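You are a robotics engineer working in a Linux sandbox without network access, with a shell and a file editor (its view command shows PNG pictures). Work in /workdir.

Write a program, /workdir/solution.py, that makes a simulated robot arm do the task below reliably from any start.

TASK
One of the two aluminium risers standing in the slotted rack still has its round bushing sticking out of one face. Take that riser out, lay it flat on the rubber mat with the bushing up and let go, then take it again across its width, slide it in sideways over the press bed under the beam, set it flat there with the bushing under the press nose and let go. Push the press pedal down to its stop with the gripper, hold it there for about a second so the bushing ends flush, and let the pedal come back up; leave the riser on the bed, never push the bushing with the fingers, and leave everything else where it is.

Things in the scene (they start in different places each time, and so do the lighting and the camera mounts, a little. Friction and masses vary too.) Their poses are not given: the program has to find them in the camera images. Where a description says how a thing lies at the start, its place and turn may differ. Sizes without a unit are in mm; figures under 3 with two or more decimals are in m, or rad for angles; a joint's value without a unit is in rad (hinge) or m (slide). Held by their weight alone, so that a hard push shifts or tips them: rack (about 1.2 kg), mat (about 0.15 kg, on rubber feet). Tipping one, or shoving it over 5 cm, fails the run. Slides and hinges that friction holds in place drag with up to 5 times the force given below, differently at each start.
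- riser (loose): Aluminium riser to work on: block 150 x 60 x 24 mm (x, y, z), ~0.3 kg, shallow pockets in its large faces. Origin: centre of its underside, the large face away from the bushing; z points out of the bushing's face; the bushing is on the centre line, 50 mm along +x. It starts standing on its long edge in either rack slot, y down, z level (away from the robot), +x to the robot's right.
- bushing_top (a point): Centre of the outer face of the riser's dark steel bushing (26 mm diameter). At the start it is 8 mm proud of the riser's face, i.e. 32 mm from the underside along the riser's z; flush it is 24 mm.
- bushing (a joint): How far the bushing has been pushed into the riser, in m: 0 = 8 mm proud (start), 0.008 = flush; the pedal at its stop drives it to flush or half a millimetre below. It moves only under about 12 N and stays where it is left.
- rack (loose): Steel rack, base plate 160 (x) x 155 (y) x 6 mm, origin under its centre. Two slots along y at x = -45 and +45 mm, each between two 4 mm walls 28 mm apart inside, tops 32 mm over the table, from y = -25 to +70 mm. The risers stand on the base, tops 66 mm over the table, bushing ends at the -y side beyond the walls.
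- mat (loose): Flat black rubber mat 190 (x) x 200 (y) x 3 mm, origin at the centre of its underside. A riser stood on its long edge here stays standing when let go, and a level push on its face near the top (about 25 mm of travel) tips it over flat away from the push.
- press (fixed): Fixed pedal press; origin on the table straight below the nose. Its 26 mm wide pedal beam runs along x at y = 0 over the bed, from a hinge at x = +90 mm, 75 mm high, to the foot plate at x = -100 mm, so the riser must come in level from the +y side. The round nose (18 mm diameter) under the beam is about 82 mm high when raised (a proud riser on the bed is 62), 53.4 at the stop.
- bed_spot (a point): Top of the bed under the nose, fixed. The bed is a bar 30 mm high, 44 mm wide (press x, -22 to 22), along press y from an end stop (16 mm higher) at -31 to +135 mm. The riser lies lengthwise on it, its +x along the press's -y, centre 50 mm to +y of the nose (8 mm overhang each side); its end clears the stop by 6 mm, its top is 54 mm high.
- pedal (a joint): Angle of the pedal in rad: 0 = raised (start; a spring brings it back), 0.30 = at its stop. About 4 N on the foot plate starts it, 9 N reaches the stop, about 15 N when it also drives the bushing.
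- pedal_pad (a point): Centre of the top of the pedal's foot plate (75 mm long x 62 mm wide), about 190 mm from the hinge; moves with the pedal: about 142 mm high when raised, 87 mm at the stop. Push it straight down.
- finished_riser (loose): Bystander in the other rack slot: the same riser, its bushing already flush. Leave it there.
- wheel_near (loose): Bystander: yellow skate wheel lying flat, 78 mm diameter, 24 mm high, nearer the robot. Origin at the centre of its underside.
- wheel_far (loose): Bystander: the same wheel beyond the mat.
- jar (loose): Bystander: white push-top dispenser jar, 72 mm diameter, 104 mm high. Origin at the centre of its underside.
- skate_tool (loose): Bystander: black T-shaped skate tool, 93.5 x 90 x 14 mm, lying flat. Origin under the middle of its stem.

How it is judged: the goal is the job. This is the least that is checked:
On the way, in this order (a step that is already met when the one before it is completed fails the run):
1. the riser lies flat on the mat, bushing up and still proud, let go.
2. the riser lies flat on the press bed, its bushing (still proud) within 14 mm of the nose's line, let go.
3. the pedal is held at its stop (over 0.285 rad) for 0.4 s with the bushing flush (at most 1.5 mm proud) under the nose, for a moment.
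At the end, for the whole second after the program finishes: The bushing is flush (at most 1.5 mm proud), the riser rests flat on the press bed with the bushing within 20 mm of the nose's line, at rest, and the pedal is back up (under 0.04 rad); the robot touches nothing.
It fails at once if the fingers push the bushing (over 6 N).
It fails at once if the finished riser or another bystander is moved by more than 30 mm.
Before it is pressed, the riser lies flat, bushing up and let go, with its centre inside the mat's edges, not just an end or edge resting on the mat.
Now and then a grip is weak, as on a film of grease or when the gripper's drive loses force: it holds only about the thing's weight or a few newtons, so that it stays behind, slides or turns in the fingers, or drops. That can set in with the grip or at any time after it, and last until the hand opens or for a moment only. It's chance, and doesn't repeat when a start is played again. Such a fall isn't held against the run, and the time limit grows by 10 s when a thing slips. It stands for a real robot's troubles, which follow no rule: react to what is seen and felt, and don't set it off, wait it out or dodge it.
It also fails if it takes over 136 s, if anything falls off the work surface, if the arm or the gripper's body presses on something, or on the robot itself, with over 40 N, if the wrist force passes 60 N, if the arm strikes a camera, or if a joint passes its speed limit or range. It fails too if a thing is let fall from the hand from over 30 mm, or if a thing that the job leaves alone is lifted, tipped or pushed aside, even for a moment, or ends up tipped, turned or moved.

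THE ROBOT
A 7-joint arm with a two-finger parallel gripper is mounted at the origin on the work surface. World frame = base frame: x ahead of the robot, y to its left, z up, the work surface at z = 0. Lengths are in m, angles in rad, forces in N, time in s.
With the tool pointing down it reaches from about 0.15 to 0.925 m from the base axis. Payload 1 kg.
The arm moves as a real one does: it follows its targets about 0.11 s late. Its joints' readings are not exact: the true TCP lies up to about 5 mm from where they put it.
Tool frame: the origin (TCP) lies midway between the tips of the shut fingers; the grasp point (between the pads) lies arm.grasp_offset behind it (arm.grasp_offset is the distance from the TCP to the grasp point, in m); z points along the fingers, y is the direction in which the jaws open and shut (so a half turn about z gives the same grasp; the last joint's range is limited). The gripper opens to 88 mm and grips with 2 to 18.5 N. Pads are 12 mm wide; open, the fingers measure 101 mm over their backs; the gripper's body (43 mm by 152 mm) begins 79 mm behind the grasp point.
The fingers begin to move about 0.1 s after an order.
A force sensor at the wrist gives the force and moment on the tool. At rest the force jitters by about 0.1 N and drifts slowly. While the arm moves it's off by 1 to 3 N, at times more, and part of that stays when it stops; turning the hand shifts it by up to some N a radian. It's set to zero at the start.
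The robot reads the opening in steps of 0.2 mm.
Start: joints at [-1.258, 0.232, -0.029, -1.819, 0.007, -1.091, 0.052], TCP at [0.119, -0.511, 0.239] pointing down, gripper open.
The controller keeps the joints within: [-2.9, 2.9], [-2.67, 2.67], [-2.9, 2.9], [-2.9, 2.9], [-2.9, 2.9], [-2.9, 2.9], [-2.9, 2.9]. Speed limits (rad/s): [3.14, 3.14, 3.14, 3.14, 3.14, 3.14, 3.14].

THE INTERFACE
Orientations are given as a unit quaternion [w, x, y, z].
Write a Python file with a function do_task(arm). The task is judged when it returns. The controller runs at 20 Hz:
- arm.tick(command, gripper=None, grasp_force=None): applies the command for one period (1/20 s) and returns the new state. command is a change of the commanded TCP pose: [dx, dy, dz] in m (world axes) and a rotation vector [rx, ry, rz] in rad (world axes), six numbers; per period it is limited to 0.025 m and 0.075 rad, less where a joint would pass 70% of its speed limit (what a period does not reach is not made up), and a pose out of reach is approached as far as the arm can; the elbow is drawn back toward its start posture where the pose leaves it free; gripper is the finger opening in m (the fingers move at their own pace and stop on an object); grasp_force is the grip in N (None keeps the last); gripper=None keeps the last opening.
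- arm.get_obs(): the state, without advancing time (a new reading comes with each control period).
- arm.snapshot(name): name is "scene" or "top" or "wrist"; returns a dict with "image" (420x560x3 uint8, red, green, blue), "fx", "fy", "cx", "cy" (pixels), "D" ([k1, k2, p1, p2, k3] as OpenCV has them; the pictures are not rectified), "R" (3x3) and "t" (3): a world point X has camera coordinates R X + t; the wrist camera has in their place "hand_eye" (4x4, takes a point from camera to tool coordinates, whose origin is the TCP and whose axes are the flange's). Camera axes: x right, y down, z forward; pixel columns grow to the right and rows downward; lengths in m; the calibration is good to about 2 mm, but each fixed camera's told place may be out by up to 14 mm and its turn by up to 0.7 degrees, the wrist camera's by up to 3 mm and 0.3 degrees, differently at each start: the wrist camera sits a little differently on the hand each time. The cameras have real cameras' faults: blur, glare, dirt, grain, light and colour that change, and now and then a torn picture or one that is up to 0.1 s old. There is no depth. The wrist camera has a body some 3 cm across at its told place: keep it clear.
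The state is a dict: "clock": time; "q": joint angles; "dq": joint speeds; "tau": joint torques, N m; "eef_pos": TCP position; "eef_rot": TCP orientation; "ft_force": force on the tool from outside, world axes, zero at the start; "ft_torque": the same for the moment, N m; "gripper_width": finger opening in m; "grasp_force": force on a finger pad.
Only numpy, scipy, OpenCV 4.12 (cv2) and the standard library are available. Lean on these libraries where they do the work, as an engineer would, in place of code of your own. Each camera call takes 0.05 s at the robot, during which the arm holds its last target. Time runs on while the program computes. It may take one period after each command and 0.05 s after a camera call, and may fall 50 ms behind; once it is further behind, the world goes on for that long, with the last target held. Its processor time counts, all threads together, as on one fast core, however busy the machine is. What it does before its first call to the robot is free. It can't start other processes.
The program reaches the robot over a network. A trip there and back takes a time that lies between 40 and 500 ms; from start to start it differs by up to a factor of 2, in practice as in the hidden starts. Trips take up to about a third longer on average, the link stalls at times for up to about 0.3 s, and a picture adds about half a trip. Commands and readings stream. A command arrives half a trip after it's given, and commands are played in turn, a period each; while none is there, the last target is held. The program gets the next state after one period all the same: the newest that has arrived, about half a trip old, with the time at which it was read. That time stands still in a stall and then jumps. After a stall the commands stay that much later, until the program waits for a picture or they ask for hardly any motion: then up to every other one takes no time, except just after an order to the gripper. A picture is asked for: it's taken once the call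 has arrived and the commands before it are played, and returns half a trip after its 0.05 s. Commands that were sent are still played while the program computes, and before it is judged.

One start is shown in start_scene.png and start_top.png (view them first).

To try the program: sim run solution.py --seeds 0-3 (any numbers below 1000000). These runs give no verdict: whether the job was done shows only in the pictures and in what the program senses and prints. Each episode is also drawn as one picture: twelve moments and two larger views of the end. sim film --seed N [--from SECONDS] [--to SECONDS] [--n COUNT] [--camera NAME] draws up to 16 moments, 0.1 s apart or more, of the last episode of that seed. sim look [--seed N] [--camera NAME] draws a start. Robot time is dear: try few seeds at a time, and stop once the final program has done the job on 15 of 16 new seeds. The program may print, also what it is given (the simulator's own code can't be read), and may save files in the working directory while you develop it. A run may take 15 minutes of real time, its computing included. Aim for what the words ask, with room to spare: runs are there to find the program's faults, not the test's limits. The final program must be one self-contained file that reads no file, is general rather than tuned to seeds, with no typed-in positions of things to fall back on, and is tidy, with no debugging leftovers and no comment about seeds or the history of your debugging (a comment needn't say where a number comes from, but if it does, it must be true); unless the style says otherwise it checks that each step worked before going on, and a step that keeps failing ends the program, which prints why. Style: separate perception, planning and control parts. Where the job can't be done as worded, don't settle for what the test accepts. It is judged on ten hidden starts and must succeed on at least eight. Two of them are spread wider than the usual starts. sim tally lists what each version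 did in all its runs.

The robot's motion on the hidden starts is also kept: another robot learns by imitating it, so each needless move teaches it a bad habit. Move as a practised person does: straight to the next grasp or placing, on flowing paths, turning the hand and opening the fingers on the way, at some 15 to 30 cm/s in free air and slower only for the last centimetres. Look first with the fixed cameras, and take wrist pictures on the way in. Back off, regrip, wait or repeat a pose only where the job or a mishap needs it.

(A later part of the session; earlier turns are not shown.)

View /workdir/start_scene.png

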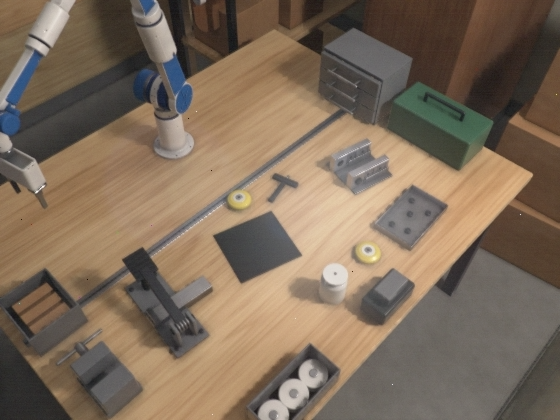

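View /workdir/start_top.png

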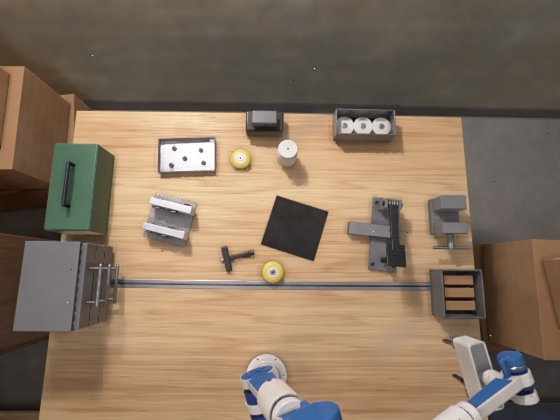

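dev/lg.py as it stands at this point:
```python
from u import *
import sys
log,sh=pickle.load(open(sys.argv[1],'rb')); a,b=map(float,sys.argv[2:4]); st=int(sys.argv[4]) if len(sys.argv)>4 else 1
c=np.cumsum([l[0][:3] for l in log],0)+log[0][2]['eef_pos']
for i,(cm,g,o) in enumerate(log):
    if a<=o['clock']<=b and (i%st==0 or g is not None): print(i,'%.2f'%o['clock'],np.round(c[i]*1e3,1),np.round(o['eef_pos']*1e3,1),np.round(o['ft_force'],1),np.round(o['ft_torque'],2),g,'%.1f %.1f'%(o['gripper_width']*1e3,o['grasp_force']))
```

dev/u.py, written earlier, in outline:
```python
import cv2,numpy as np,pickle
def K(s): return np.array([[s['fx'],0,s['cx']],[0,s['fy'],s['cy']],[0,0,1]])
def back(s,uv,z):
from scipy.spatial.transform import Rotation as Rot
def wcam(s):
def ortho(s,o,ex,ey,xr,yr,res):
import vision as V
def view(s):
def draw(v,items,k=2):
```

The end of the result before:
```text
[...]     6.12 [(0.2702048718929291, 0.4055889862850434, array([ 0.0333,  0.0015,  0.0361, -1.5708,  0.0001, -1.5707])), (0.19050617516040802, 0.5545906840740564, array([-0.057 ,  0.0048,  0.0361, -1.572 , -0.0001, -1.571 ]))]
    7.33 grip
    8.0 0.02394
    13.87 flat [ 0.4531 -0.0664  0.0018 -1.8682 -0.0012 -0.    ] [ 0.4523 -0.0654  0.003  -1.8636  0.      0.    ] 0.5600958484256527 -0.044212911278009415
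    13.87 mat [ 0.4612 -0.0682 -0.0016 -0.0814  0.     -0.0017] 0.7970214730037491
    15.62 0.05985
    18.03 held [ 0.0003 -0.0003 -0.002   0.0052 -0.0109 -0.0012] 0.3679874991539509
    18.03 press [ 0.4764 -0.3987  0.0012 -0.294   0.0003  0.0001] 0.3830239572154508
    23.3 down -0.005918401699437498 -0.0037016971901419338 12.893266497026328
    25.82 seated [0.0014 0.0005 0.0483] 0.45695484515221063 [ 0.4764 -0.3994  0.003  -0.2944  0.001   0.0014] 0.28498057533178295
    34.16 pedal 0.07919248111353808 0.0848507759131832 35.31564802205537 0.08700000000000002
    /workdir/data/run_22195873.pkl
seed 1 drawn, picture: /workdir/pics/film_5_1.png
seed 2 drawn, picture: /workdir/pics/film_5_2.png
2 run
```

```bash
cd /workdir; python3 dev/lg.py data/run_22195694.pkl 25.5 32.3 2 | cut -c1-110; python3 dev/lg.py data/run_22195873.pkl 27.5 34.3 2| cut -c1-110; python3 -c "
import sys;sys.path.insert(0,'dev')
from u import *
I=[]
for f in ('22195694','22195873'):
  log,sh=pickle.load(open(f'data/run_{f}.pkl','rb')); I+=[s['image'][...,::-1] for s in sh[1:]]
cv2.imwrite('m.png',tile(I,3))"
```

View /workdir/m.png

View /workdir/pics/film_5_1.png

```text
442 25.50 [ 394.4 -205.1  151.5] [ 395.  -205.3  153.1] [-2.   3.2 -0.4] [0.01 0.01 0.05] None 0.4 0.0
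444 25.62 [ 394.4 -205.1  151.3] [ 395.1 -205.3  152.6] [-1.8  3.6 -0.1] [0.01 0.01 0.04] None 0.4 0.0
446 25.71 [ 394.4 -205.1  150.1] [ 394.9 -205.3  152.2] [-1.4  3.4 -0.1] [0.02 0.01 0.04] None 0.4 0.0
448 25.78 [ 394.4 -205.1  147.3] [ 394.7 -205.4  151.9] [-1.8  3.5  0.1] [0.01 0.   0.05] None 0.4 0.0
450 25.88 [ 394.  -205.2  143.6] [ 394.6 -205.4  151.7] [-1.5  3.8  0.1] [0.01 0.01 0.04] None 0.4 0.0
452 25.99 [ 393.1 -205.2  139.7] [ 394.6 -205.6  151.6] [-1.8  3.5  0.2] [0.02 0.01 0.04] None 0.4 0.0
454 26.07 [ 391.9 -205.3  135.9] [ 394.6 -205.6  151.1] [-1.2  3.3  0.2] [0.01 0.01 0.04] None 0.4 0.0
456 26.18 [ 390.7 -205.4  132.1] [ 394.7 -205.7  149.6] [-1.8  3.5 -0.1] [0.01 0.01 0.05] None 0.4 0.0
458 26.30 [ 389.5 -205.4  128.3] [ 394.2 -205.7  145.5] [-1.6  3.1 -0.1] [0.01 0.01 0.04] None 0.4 0.0
460 26.40 [ 388.5 -205.5  124.4] [ 393.2 -205.8  141.7] [-3.7  4.4  3.9] [0.23 0.35 0.04] None 0.4 1.8
462 26.51 [ 387.5 -205.5  120.6] [ 391.7 -205.9  137.3] [-4.1  4.8  4. ] [0.21 0.38 0.04] None 0.4 2.0
464 26.61 [ 386.6 -205.6  117. ] [ 390.5 -206.   133.3] [-4.   4.8  4.3] [0.22 0.41 0.03] None 0.4 2.1
466 26.68 [ 386.  -205.6  114.3] [ 389.6 -206.   130.3] [-4.3  4.5  5.5] [0.23 0.45 0.03] None 0.4 2.3
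468 26.80 [ 385.7 -205.6  112.7] [ 388.3 -206.1  125.8] [-4.8  4.1  6. ] [0.23 0.46 0.03] None 0.4 2.4
470 26.80 [ 385.6 -205.6  111.8] [ 388.3 -206.1  125.8] [-4.8  4.1  6. ] [0.23 0.46 0.03] None 0.4 2.4
472 26.98 [ 385.5 -205.6  111. ] [ 386.7 -206.2  118.9] [-4.2  5.1  6. ] [0.24 0.45 0.04] None 0.4 2.7
474 27.10 [ 385.4 -205.6  110.2] [ 386.  -206.2  115.8] [-4.   4.2  5.8] [0.22 0.4  0.03] None 0.4 2.7
476 27.21 [ 385.3 -205.6  109.4] [ 385.7 -206.2  114.4] [-3.9  4.3  5.9] [0.24 0.46 0.04] None 0.4 2.8
478 27.31 [ 385.2 -205.7  108.6] [ 385.5 -206.2  113.3] [-4.2  4.1  5.9] [0.2  0.49 0.03] None 0.4 2.8
480 27.34 [ 385.1 -205.7  107.8] [ 385.4 -206.2  113. ] [-4.   4.6  6. ] [0.22 0.48 0.04] None 0.4 2.8
482 27.44 [ 385.  -205.7  107. ] [ 385.2 -206.2  112.1] [-4.6  4.9  6.1] [0.22 0.5  0.03] None 0.4 2.9
484 27.61 [ 385.  -205.7  106.2] [ 385.  -206.2  110.8] [-4.3  4.7  6.5] [0.22 0.53 0.04] None 0.4 2.9
486 27.66 [ 384.9 -205.7  105.4] [ 384.9 -206.2  110.4] [-4.7  4.2  6. ] [0.22 0.54 0.03] None 0.4 3.0
488 27.73 [ 384.8 -205.7  104.6] [ 384.8 -206.3  109.8] [-4.7  4.5  6.2] [0.23 0.53 0.03] None 0.4 3.0
490 27.89 [ 384.7 -205.7  103.8] [ 384.6 -206.3  108.5] [-4.6  4.8  6.5] [0.23 0.55 0.03] None 0.4 3.0
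492 28.01 [ 384.6 -205.7  103. ] [ 384.4 -206.3  107.6] [-4.5  4.7  6.7] [0.23 0.57 0.04] None 0.4 3.1
494 28.10 [ 384.5 -205.7  102.2] [ 384.3 -206.3  106.8] [-4.3  4.8  6.9] [0.24 0.58 0.03] None 0.4 3.1
496 28.20 [ 384.4 -205.7  101.4] [ 384.2 -206.3  106. ] [-4.6  5.   6.6] [0.23 0.59 0.03] None 0.4 3.1
498 28.28 [ 384.3 -205.7  100.6] [ 384.1 -206.3  105.4] [-4.4  4.4  6.7] [0.23 0.6  0.04] None 0.4 3.2
500 28.38 [ 384.2 -205.7   99.8] [ 383.9 -206.3  104.6] [-4.7  4.2  7.6] [0.27 0.64 0.03] None 0.4 3.7
502 28.51 [ 384.2 -205.7   99.1] [ 383.9 -206.3  104.1] [-5.8  5.5 12.3] [0.46 0.88 0.03] None 0.4 5.7
504 28.60 [ 384.1 -205.7   98.3] [ 383.8 -206.3  103.6] [-6.1  5.4 12.3] [0.47 0.92 0.02] None 0.4 5.8
506 28.66 [ 384.  -205.7   97.5] [ 383.8 -206.3  103.1] [-6.2  5.7 11.9] [0.47 0.92 0.03] None 0.4 5.8
508 28.77 [ 383.9 -205.7   96.7] [ 383.6 -206.3  102.3] [-6.   5.8 12.4] [0.48 0.93 0.02] None 0.4 5.8
510 28.91 [ 383.8 -205.7   95.9] [ 383.5 -206.3  101.2] [-6.4  5.7 12.1] [0.47 0.93 0.03] None 0.4 5.9
512 28.99 [ 383.7 -205.7   95.1] [ 383.4 -206.3  100.5] [-6.3  6.  12.2] [0.47 0.93 0.03] None 0.4 5.9
514 29.10 [ 383.6 -205.7   94.3] [ 383.3 -206.3   99.6] [-6.3  6.2 11.8] [0.47 0.94 0.03] None 0.4 5.9
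516 29.19 [ 383.5 -205.7   93.5] [ 383.2 -206.4   98.9] [-6.5  6.3 12. ] [0.48 0.94 0.02] None 0.4 5.9
518 29.30 [ 383.4 -205.8   92.7] [ 383.1 -206.4   98. ] [-6.6  6.1 12.1] [0.48 0.94 0.03] None 0.4 6.0
520 29.41 [ 383.4 -205.8   91.9] [ 383.  -206.4   97.2] [-6.6  6.4 12.4] [0.48 0.94 0.03] None 0.4 6.0
522 29.45 [ 383.3 -205.8   91.1] [ 382.9 -206.4   96.8] [-6.4  6.1 12.4] [0.48 0.94 0.03] None 0.4 6.0
524 29.61 [ 383.2 -205.8   90.3] [ 382.8 -206.4   95.6] [-6.1  5.9 12.8] [0.49 0.94 0.03] None 0.4 6.1
526 29.67 [ 383.1 -205.8   89.5] [ 382.8 -206.4   95.1] [-6.   6.1 12.6] [0.49 0.94 0.04] None 0.4 6.1
528 29.82 [ 383.  -205.8   88.7] [ 382.6 -206.4   93.9] [-6.7  5.9 12.3] [0.48 0.94 0.03] None 0.4 6.1
530 29.88 [ 382.9 -205.8   87.9] [ 382.6 -206.4   93.4] [-6.5  6.1 12.5] [0.49 0.94 0.03] None 0.4 6.2
532 30.00 [ 382.8 -205.8   87.1] [ 382.5 -206.4   92.5] [-6.2  6.1 12.4] [0.48 0.93 0.04] None 0.4 6.2
534 30.12 [ 382.7 -205.8   86.3] [ 382.4 -206.4   91.6] [-6.8  5.9 12.9] [0.49 0.93 0.04] None 0.4 6.3
536 30.18 [ 382.6 -205.8   85.5] [ 382.4 -206.4   91.1] [-7.   6.2 12.5] [0.49 0.93 0.03] None 0.4 6.3
538 30.27 [ 382.6 -205.8   84.7] [ 382.3 -206.4   90.4] [-6.3  6.2 12.9] [0.49 0.93 0.03] None 0.4 6.3
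540 30.35 [ 382.5 -205.8   83.9] [ 382.3 -206.4   89.7] [-6.2  6.  12.9] [0.49 0.92 0.04] None 0.4 6.3
542 30.48 [ 382.4 -205.8   83.2] [ 382.2 -206.4   88.7] [-6.1  6.5 12.8] [0.51 0.91 0.03] None 0.4 6.4
544 30.61 [ 382.3 -205.8   82.4] [ 382.1 -206.4   87.7] [-6.3  6.6 13.4] [0.5  0.9  0.03] None 0.4 6.4
546 30.68 [ 382.2 -205.8   81.6] [ 382.1 -206.4   87.1] [-6.2  6.7 13.1] [0.51 0.9  0.03] None 0.4 6.5
548 30.78 [ 382.1 -205.8   80.8] [ 382.  -206.4   86.4] [-6.7  6.4 13.5] [0.51 0.89 0.03] None 0.4 6.6
550 30.89 [ 382.  -205.8   80. ] [ 382.  -206.4   85.5] [-6.4  6.4 13.9] [0.52 0.88 0.03] None 0.4 6.7
552 31.01 [ 381.9 -205.8   79.3] [ 382.  -206.4   85.3] [-8.2  7.9 20.8] [0.85 1.24 0.03] None 0.4 10.4
554 31.10 [ 381.9 -205.8   78.8] [ 382.  -206.4   85.2] [-9.2  8.9 25.5] [1.05 1.47 0.02] None 0.4 12.7
556 31.17 [ 381.9 -205.8   78.6] [ 382.  -206.4   85.2] [-10.4   9.9  28.9] [1.19 1.65 0.03] None 0.4 14.4
558 31.31 [ 381.9 -205.8   78.6] [ 382.  -206.5   85. ] [-12.5  11.4  36. ] [1.52 2.02 0.03] None 0.4 18.0
560 31.42 [ 381.9 -205.8   78.6] [ 382.  -206.5   85. ] [-13.6  12.7  41.2] [1.74 2.28 0.04] None 0.4 20.5
562 31.50 [ 381.9 -205.8   78.6] [ 382.  -206.5   84.9] [-15.   13.2  44.1] [1.86 2.43 0.03] None 0.4 21.9
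564 31.62 [ 381.9 -205.8   78.6] [ 382.  -206.5   84.9] [-15.5  14.   46.2] [1.97 2.57 0.04] None 0.4 23.1
566 31.71 [ 381.9 -205.8   78.6] [ 382.  -206.5   84.9] [-15.7  14.2  47.2] [2.02 2.62 0.04] None 0.4 23.6
568 31.81 [ 381.9 -205.8   78.6] [ 382.  -206.5   84.8] [-16.1  14.4  48. ] [2.06 2.67 0.04] None 0.4 24.1
570 31.87 [ 381.9 -205.8   78.6] [ 382.  -206.5   84.8] [-16.3  14.6  48.8] [2.07 2.7  0.04] None 0.4 24.3
572 32.01 [ 381.9 -205.8   78.6] [ 382.  -206.5   84.8] [-16.6  14.6  49.6] [2.12 2.75 0.03] None 0.4 24.7
574 32.10 [ 381.9 -205.8   78.6] [ 382.  -206.5   84.8] [-16.8  14.7  49.7] [2.15 2.78 0.03] None 0.4 25.0
576 32.21 [ 381.9 -205.8   78.6] [ 382.  -206.5   84.8] [-16.9  15.   50.8] [2.18 2.82 0.04] None 0.4 25.3
578 32.30 [ 381.9 -205.8   79.2] [ 382.  -206.5   84.8] [-17.3  15.   51.2] [2.2  2.85 0.04] None 0.4 25.5
464 27.51 [ 387.4 -372.6  150.9] [ 387.7 -373.6  156.2] [-1.2  1.   0. ] [-0.01 -0.01  0.01] None 0.4 0.0
466 27.68 [ 387.3 -372.6  148.9] [ 388.3 -372.6  152.8] [-0.7  0.9  0.1] [-0.01 -0.01  0.01] None 0.4 0.0
468 27.79 [ 387.2 -372.5  145.5] [ 388.2 -372.7  152.6] [-0.7  0.7  0.3] [-0.02 -0.02  0.01] None 0.4 0.0
470 27.85 [ 386.6 -372.3  141.6] [ 388.1 -372.8  152.4] [-1.2  0.5  0.2] [-0.01 -0.    0.  ] None 0.4 0.0
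472 27.93 [ 385.5 -372.   137.8] [ 387.8 -372.8  152.2] [-1.2  0.9 -0.2] [-0.01 -0.01  0.  ] None 0.4 0.0
474 28.06 [ 384.3 -371.7  134. ] [ 387.6 -372.9  151.9] [-1.   0.7 -0. ] [-0.02 -0.01  0.01] None 0.4 0.0
476 28.16 [ 383.2 -371.3  130.2] [ 387.5 -373.   151.6] [-1.1  0.5 -0.3] [-0.01 -0.    0.01] None 0.4 0.0
478 28.30 [ 382.1 -371.   126.4] [ 387.6 -373.2  150.3] [-1.1  0.6  0.3] [-0.01 -0.01  0.01] None 0.4 0.0
480 28.33 [ 381.2 -370.7  122.5] [ 387.6 -373.2  149.5] [-1.1  0.4  0.5] [-0.01 -0.01  0.01] None 0.4 0.0
482 28.43 [ 380.3 -370.4  118.7] [ 387.2 -373.   145.8] [-0.5  0.7  0.1] [-0.01 -0.01  0.  ] None 0.4 0.0
484 28.58 [ 379.5 -370.2  115.5] [ 385.9 -372.6  140.3] [-1.6  2.2  4.2] [ 0.26  0.2  -0.  ] None 0.4 1.8
486 28.69 [ 379.1 -370.1  113.3] [ 384.6 -372.3  136.3] [-1.3  2.5  4.6] [ 0.31  0.25 -0.  ] None 0.4 2.0
488 28.81 [ 378.9 -370.   112.2] [ 383.2 -371.8  131.6] [-1.4  2.5  5.6] [0.33 0.28 0.  ] None 0.4 2.2
490 28.91 [ 378.8 -370.   111.4] [ 382.1 -371.5  127.6] [-2.9  3.1  5.5] [ 0.35  0.3  -0.  ] None 0.4 2.4
492 28.95 [ 378.7 -370.   110.6] [ 381.6 -371.3  125.9] [-2.6  2.7  5.5] [ 0.37  0.31 -0.  ] None 0.4 2.4
494 29.04 [ 378.7 -369.9  109.8] [ 380.7 -371.1  122.4] [-2.4  2.2  5.9] [ 0.37  0.33 -0.01] None 0.4 2.6
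496 29.18 [ 378.6 -369.9  109. ] [ 379.6 -370.7  117.5] [-2.7  2.4  6.6] [ 0.38  0.32 -0.01] None 0.4 2.8
498 29.30 [ 378.5 -369.9  108.2] [ 379.  -370.5  114.8] [-2.7  2.3  5.8] [ 0.39  0.32 -0.  ] None 0.4 2.8
500 29.40 [ 378.4 -369.9  107.4] [ 378.8 -370.5  113.5] [-2.7  2.9  6.3] [ 0.39  0.33 -0.01] None 0.4 2.9
502 29.49 [ 378.3 -369.8  106.6] [ 378.6 -370.4  112.6] [-2.4  2.9  6.4] [ 0.42  0.35 -0.  ] None 0.4 2.9
504 29.57 [ 378.2 -369.8  105.8] [ 378.5 -370.4  112. ] [-2.9  2.7  6.4] [ 0.41  0.36 -0.01] None 0.4 2.9
506 29.65 [ 378.1 -369.8  105. ] [ 378.4 -370.3  111.4] [-2.9  2.6  7. ] [ 0.43  0.37 -0.01] None 0.4 3.0
508 29.79 [ 378.1 -369.7  104.2] [ 378.1 -370.3  110.2] [-3.3  2.9  6.4] [ 0.44  0.4  -0.01] None 0.4 3.0
510 29.90 [ 378.  -369.7  103.4] [ 378.  -370.2  109.3] [-3.6  2.9  6.4] [ 0.45  0.41 -0.01] None 0.4 3.1
512 30.00 [ 377.9 -369.7  102.6] [ 377.9 -370.2  108.5] [-3.5  2.8  6.9] [ 0.46  0.42 -0.01] None 0.4 3.1
514 30.10 [ 377.8 -369.7  101.8] [ 377.7 -370.1  107.7] [-3.3  2.9  6.4] [ 0.47  0.44 -0.01] None 0.4 3.1
516 30.20 [ 377.7 -369.6  101. ] [ 377.6 -370.1  106.9] [-3.3  3.3  6.7] [ 0.47  0.45 -0.  ] None 0.4 3.2
518 30.26 [ 377.6 -369.6  100.2] [ 377.5 -370.1  106.5] [-3.2  3.3  6.7] [ 0.47  0.45 -0.01] None 0.4 3.2
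520 30.40 [ 377.5 -369.6   99.4] [ 377.3 -370.   105.3] [-3.2  3.2  6.8] [ 0.48  0.47 -0.01] None 0.4 3.2
522 30.50 [ 377.5 -369.6   98.6] [ 377.2 -370.   104.5] [-3.4  3.2  6.9] [ 0.48  0.47 -0.01] None 0.4 3.3
524 30.59 [ 377.4 -369.5   97.9] [ 377.1 -370.   103.8] [-3.4  3.4  6.9] [ 0.49  0.48 -0.01] None 0.4 3.3
526 30.63 [ 377.3 -369.5   97.1] [ 377.1 -369.9  103.5] [-4.1  3.3  7. ] [ 0.5   0.48 -0.01] None 0.4 3.3
528 30.63 [ 377.2 -369.5   96.3] [ 377.1 -369.9  103.5] [-4.1  3.3  7. ] [ 0.5   0.48 -0.01] None 0.4 3.3
530 30.88 [ 377.1 -369.5   95.5] [ 376.8 -369.9  101.6] [-3.5  3.3  7.2] [ 0.51  0.5  -0.  ] None 0.4 3.4
532 30.98 [ 377.  -369.4   94.7] [ 376.7 -369.8  100.8] [-3.7  3.3  7.2] [ 0.52  0.51 -0.01] None 0.4 3.4
534 31.10 [ 377.  -369.4   93.9] [ 376.6 -369.8   99.9] [-3.4  3.3  7.2] [ 0.5   0.5  -0.01] None 0.4 3.5
536 31.16 [ 376.9 -369.4   93.1] [ 376.5 -369.8   99.6] [-3.4  3.5  7.3] [ 0.52  0.51 -0.01] None 0.4 3.5
538 31.26 [ 376.8 -369.4   92.3] [ 376.4 -369.8   99. ] [-3.4  3.3  7.2] [ 0.53  0.52 -0.01] None 0.4 3.5
540 31.32 [ 376.7 -369.3   91.5] [ 376.4 -369.7   98.5] [-3.2  3.1  7.5] [ 0.52  0.53 -0.01] None 0.4 3.5
542 31.43 [ 376.6 -369.3   90.7] [ 376.3 -369.7   97.7] [-3.4  3.6  7.7] [ 0.52  0.53 -0.01] None 0.4 3.6
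544 31.60 [ 376.5 -369.3   89.9] [ 376.1 -369.7   96.3] [-3.4  3.4  7.2] [ 0.54  0.53 -0.01] None 0.4 3.6
546 31.66 [ 376.4 -369.3   89.1] [ 376.1 -369.6   95.8] [-3.3  3.5  8.1] [ 0.54  0.52 -0.  ] None 0.4 3.6
548 31.76 [ 376.4 -369.2   88.3] [ 376.  -369.6   95. ] [-3.5  3.6  7.4] [ 0.53  0.53 -0.01] None 0.4 3.7
550 31.88 [ 376.3 -369.2   87.5] [ 375.9 -369.6   94.1] [-3.9  3.7  7.2] [0.53 0.53 0.  ] None 0.4 3.7
552 31.98 [ 376.2 -369.2   86.7] [ 375.8 -369.6   93.3] [-3.7  4.   7.4] [ 0.54  0.53 -0.  ] None 0.4 3.8
554 32.08 [ 376.1 -369.2   85.9] [ 375.8 -369.5   92.5] [-3.7  3.6  7.2] [ 0.54  0.53 -0.  ] None 0.4 3.8
556 32.17 [ 376.  -369.1   85.1] [ 375.7 -369.5   91.8] [-3.8  4.   7.6] [ 0.54  0.53 -0.01] None 0.4 3.8
558 32.26 [ 375.9 -369.1   84.3] [ 375.6 -369.5   91.1] [-3.6  3.8  7.8] [ 0.55  0.53 -0.  ] None 0.4 3.8
560 32.36 [ 375.8 -369.1   83.5] [ 375.6 -369.5   90.3] [-3.5  3.9  8. ] [ 0.54  0.53 -0.  ] None 0.4 3.9
562 32.48 [ 375.8 -369.1   82.7] [ 375.5 -369.5   89.4] [-3.8  3.7  8.1] [ 0.55  0.51 -0.  ] None 0.4 3.9
564 32.57 [ 375.7 -369.    82. ] [ 375.4 -369.4   88.7] [-3.8  3.6  7.9] [ 0.55  0.51 -0.01] None 0.4 3.9
566 32.67 [ 375.6 -369.    81.2] [ 375.4 -369.4   87.9] [-3.9  3.5  8.1] [ 0.55  0.51 -0.01] None 0.4 4.0
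568 32.77 [ 375.5 -369.    80.4] [ 375.3 -369.4   87.2] [-3.7  3.6  8.2] [ 0.54  0.5  -0.01] None 0.4 4.0
570 32.86 [ 375.4 -369.    79.6] [ 375.3 -369.4   86.5] [-3.8  3.8  8.3] [ 0.55  0.5  -0.01] None 0.4 4.0
572 32.88 [ 375.4 -368.9   79. ] [ 375.3 -369.4   86.3] [-4.1  3.7  7.8] [ 0.54  0.49 -0.01] None 0.4 4.1
574 32.98 [ 375.3 -368.9   78.7] [ 375.2 -369.4   85.5] [-3.8  3.8  8.5] [ 0.55  0.48 -0.01] None 0.4 4.1
576 33.14 [ 375.3 -368.9   78.6] [ 375.2 -369.4   85.2] [-4.8  5.7 14.9] [ 0.96  0.74 -0.01] None 0.4 7.5
578 33.20 [ 375.3 -368.9   78.6] [ 375.2 -369.4   85.2] [-5.4  6.6 17.3] [ 1.08  0.84 -0.02] None 0.4 8.5
580 33.30 [ 375.3 -368.9   78.6] [ 375.2 -369.4   85.1] [-6.2  7.7 20.8] [ 1.31  0.98 -0.01] None 0.4 10.3
582 33.49 [ 375.3 -368.9   78.6] [ 375.2 -369.4   85. ] [-7.9 10.1 27.7] [ 1.74  1.28 -0.01] None 0.4 13.8
584 33.57 [ 375.3 -368.9   78.6] [ 375.2 -369.4   84.9] [-8.8 10.9 30. ] [ 1.89  1.39 -0.  ] None 0.4 15.0
586 33.70 [ 375.3 -368.9   78.6] [ 375.2 -369.4   84.9] [-9.3 12.  33.4] [ 2.09  1.52 -0.01] None 0.4 16.5
588 33.80 [ 375.3 -368.9   78.6] [ 375.2 -369.4   84.9] [-9.4 12.2 34.5] [ 2.15  1.57 -0.01] None 0.4 17.0
590 33.87 [ 375.3 -368.9   78.6] [ 375.2 -369.4   84.9] [-9.5 12.5 34.7] [ 2.18  1.59 -0.01] None 0.4 17.2
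592 33.96 [ 375.3 -368.9   78.6] [ 375.2 -369.4   84.9] [-9.8 12.3 34.9] [ 2.2   1.6  -0.01] None 0.4 17.3
594 34.02 [ 375.3 -368.9   78.6] [ 375.2 -369.4   84.9] [-9.7 12.3 35.2] [ 2.19  1.61 -0.01] None 0.4 17.3
596 34.12 [ 375.3 -368.9   78.6] [ 375.2 -369.4   84.9] [-9.8 12.6 35.2] [ 2.21  1.61 -0.01] None 0.4 17.4
598 34.21 [ 375.3 -368.9   78.7] [ 375.2 -369.4   84.8] [-9.7 12.6 35.3] [ 2.22  1.62 -0.01] None 0.4 17.5
```

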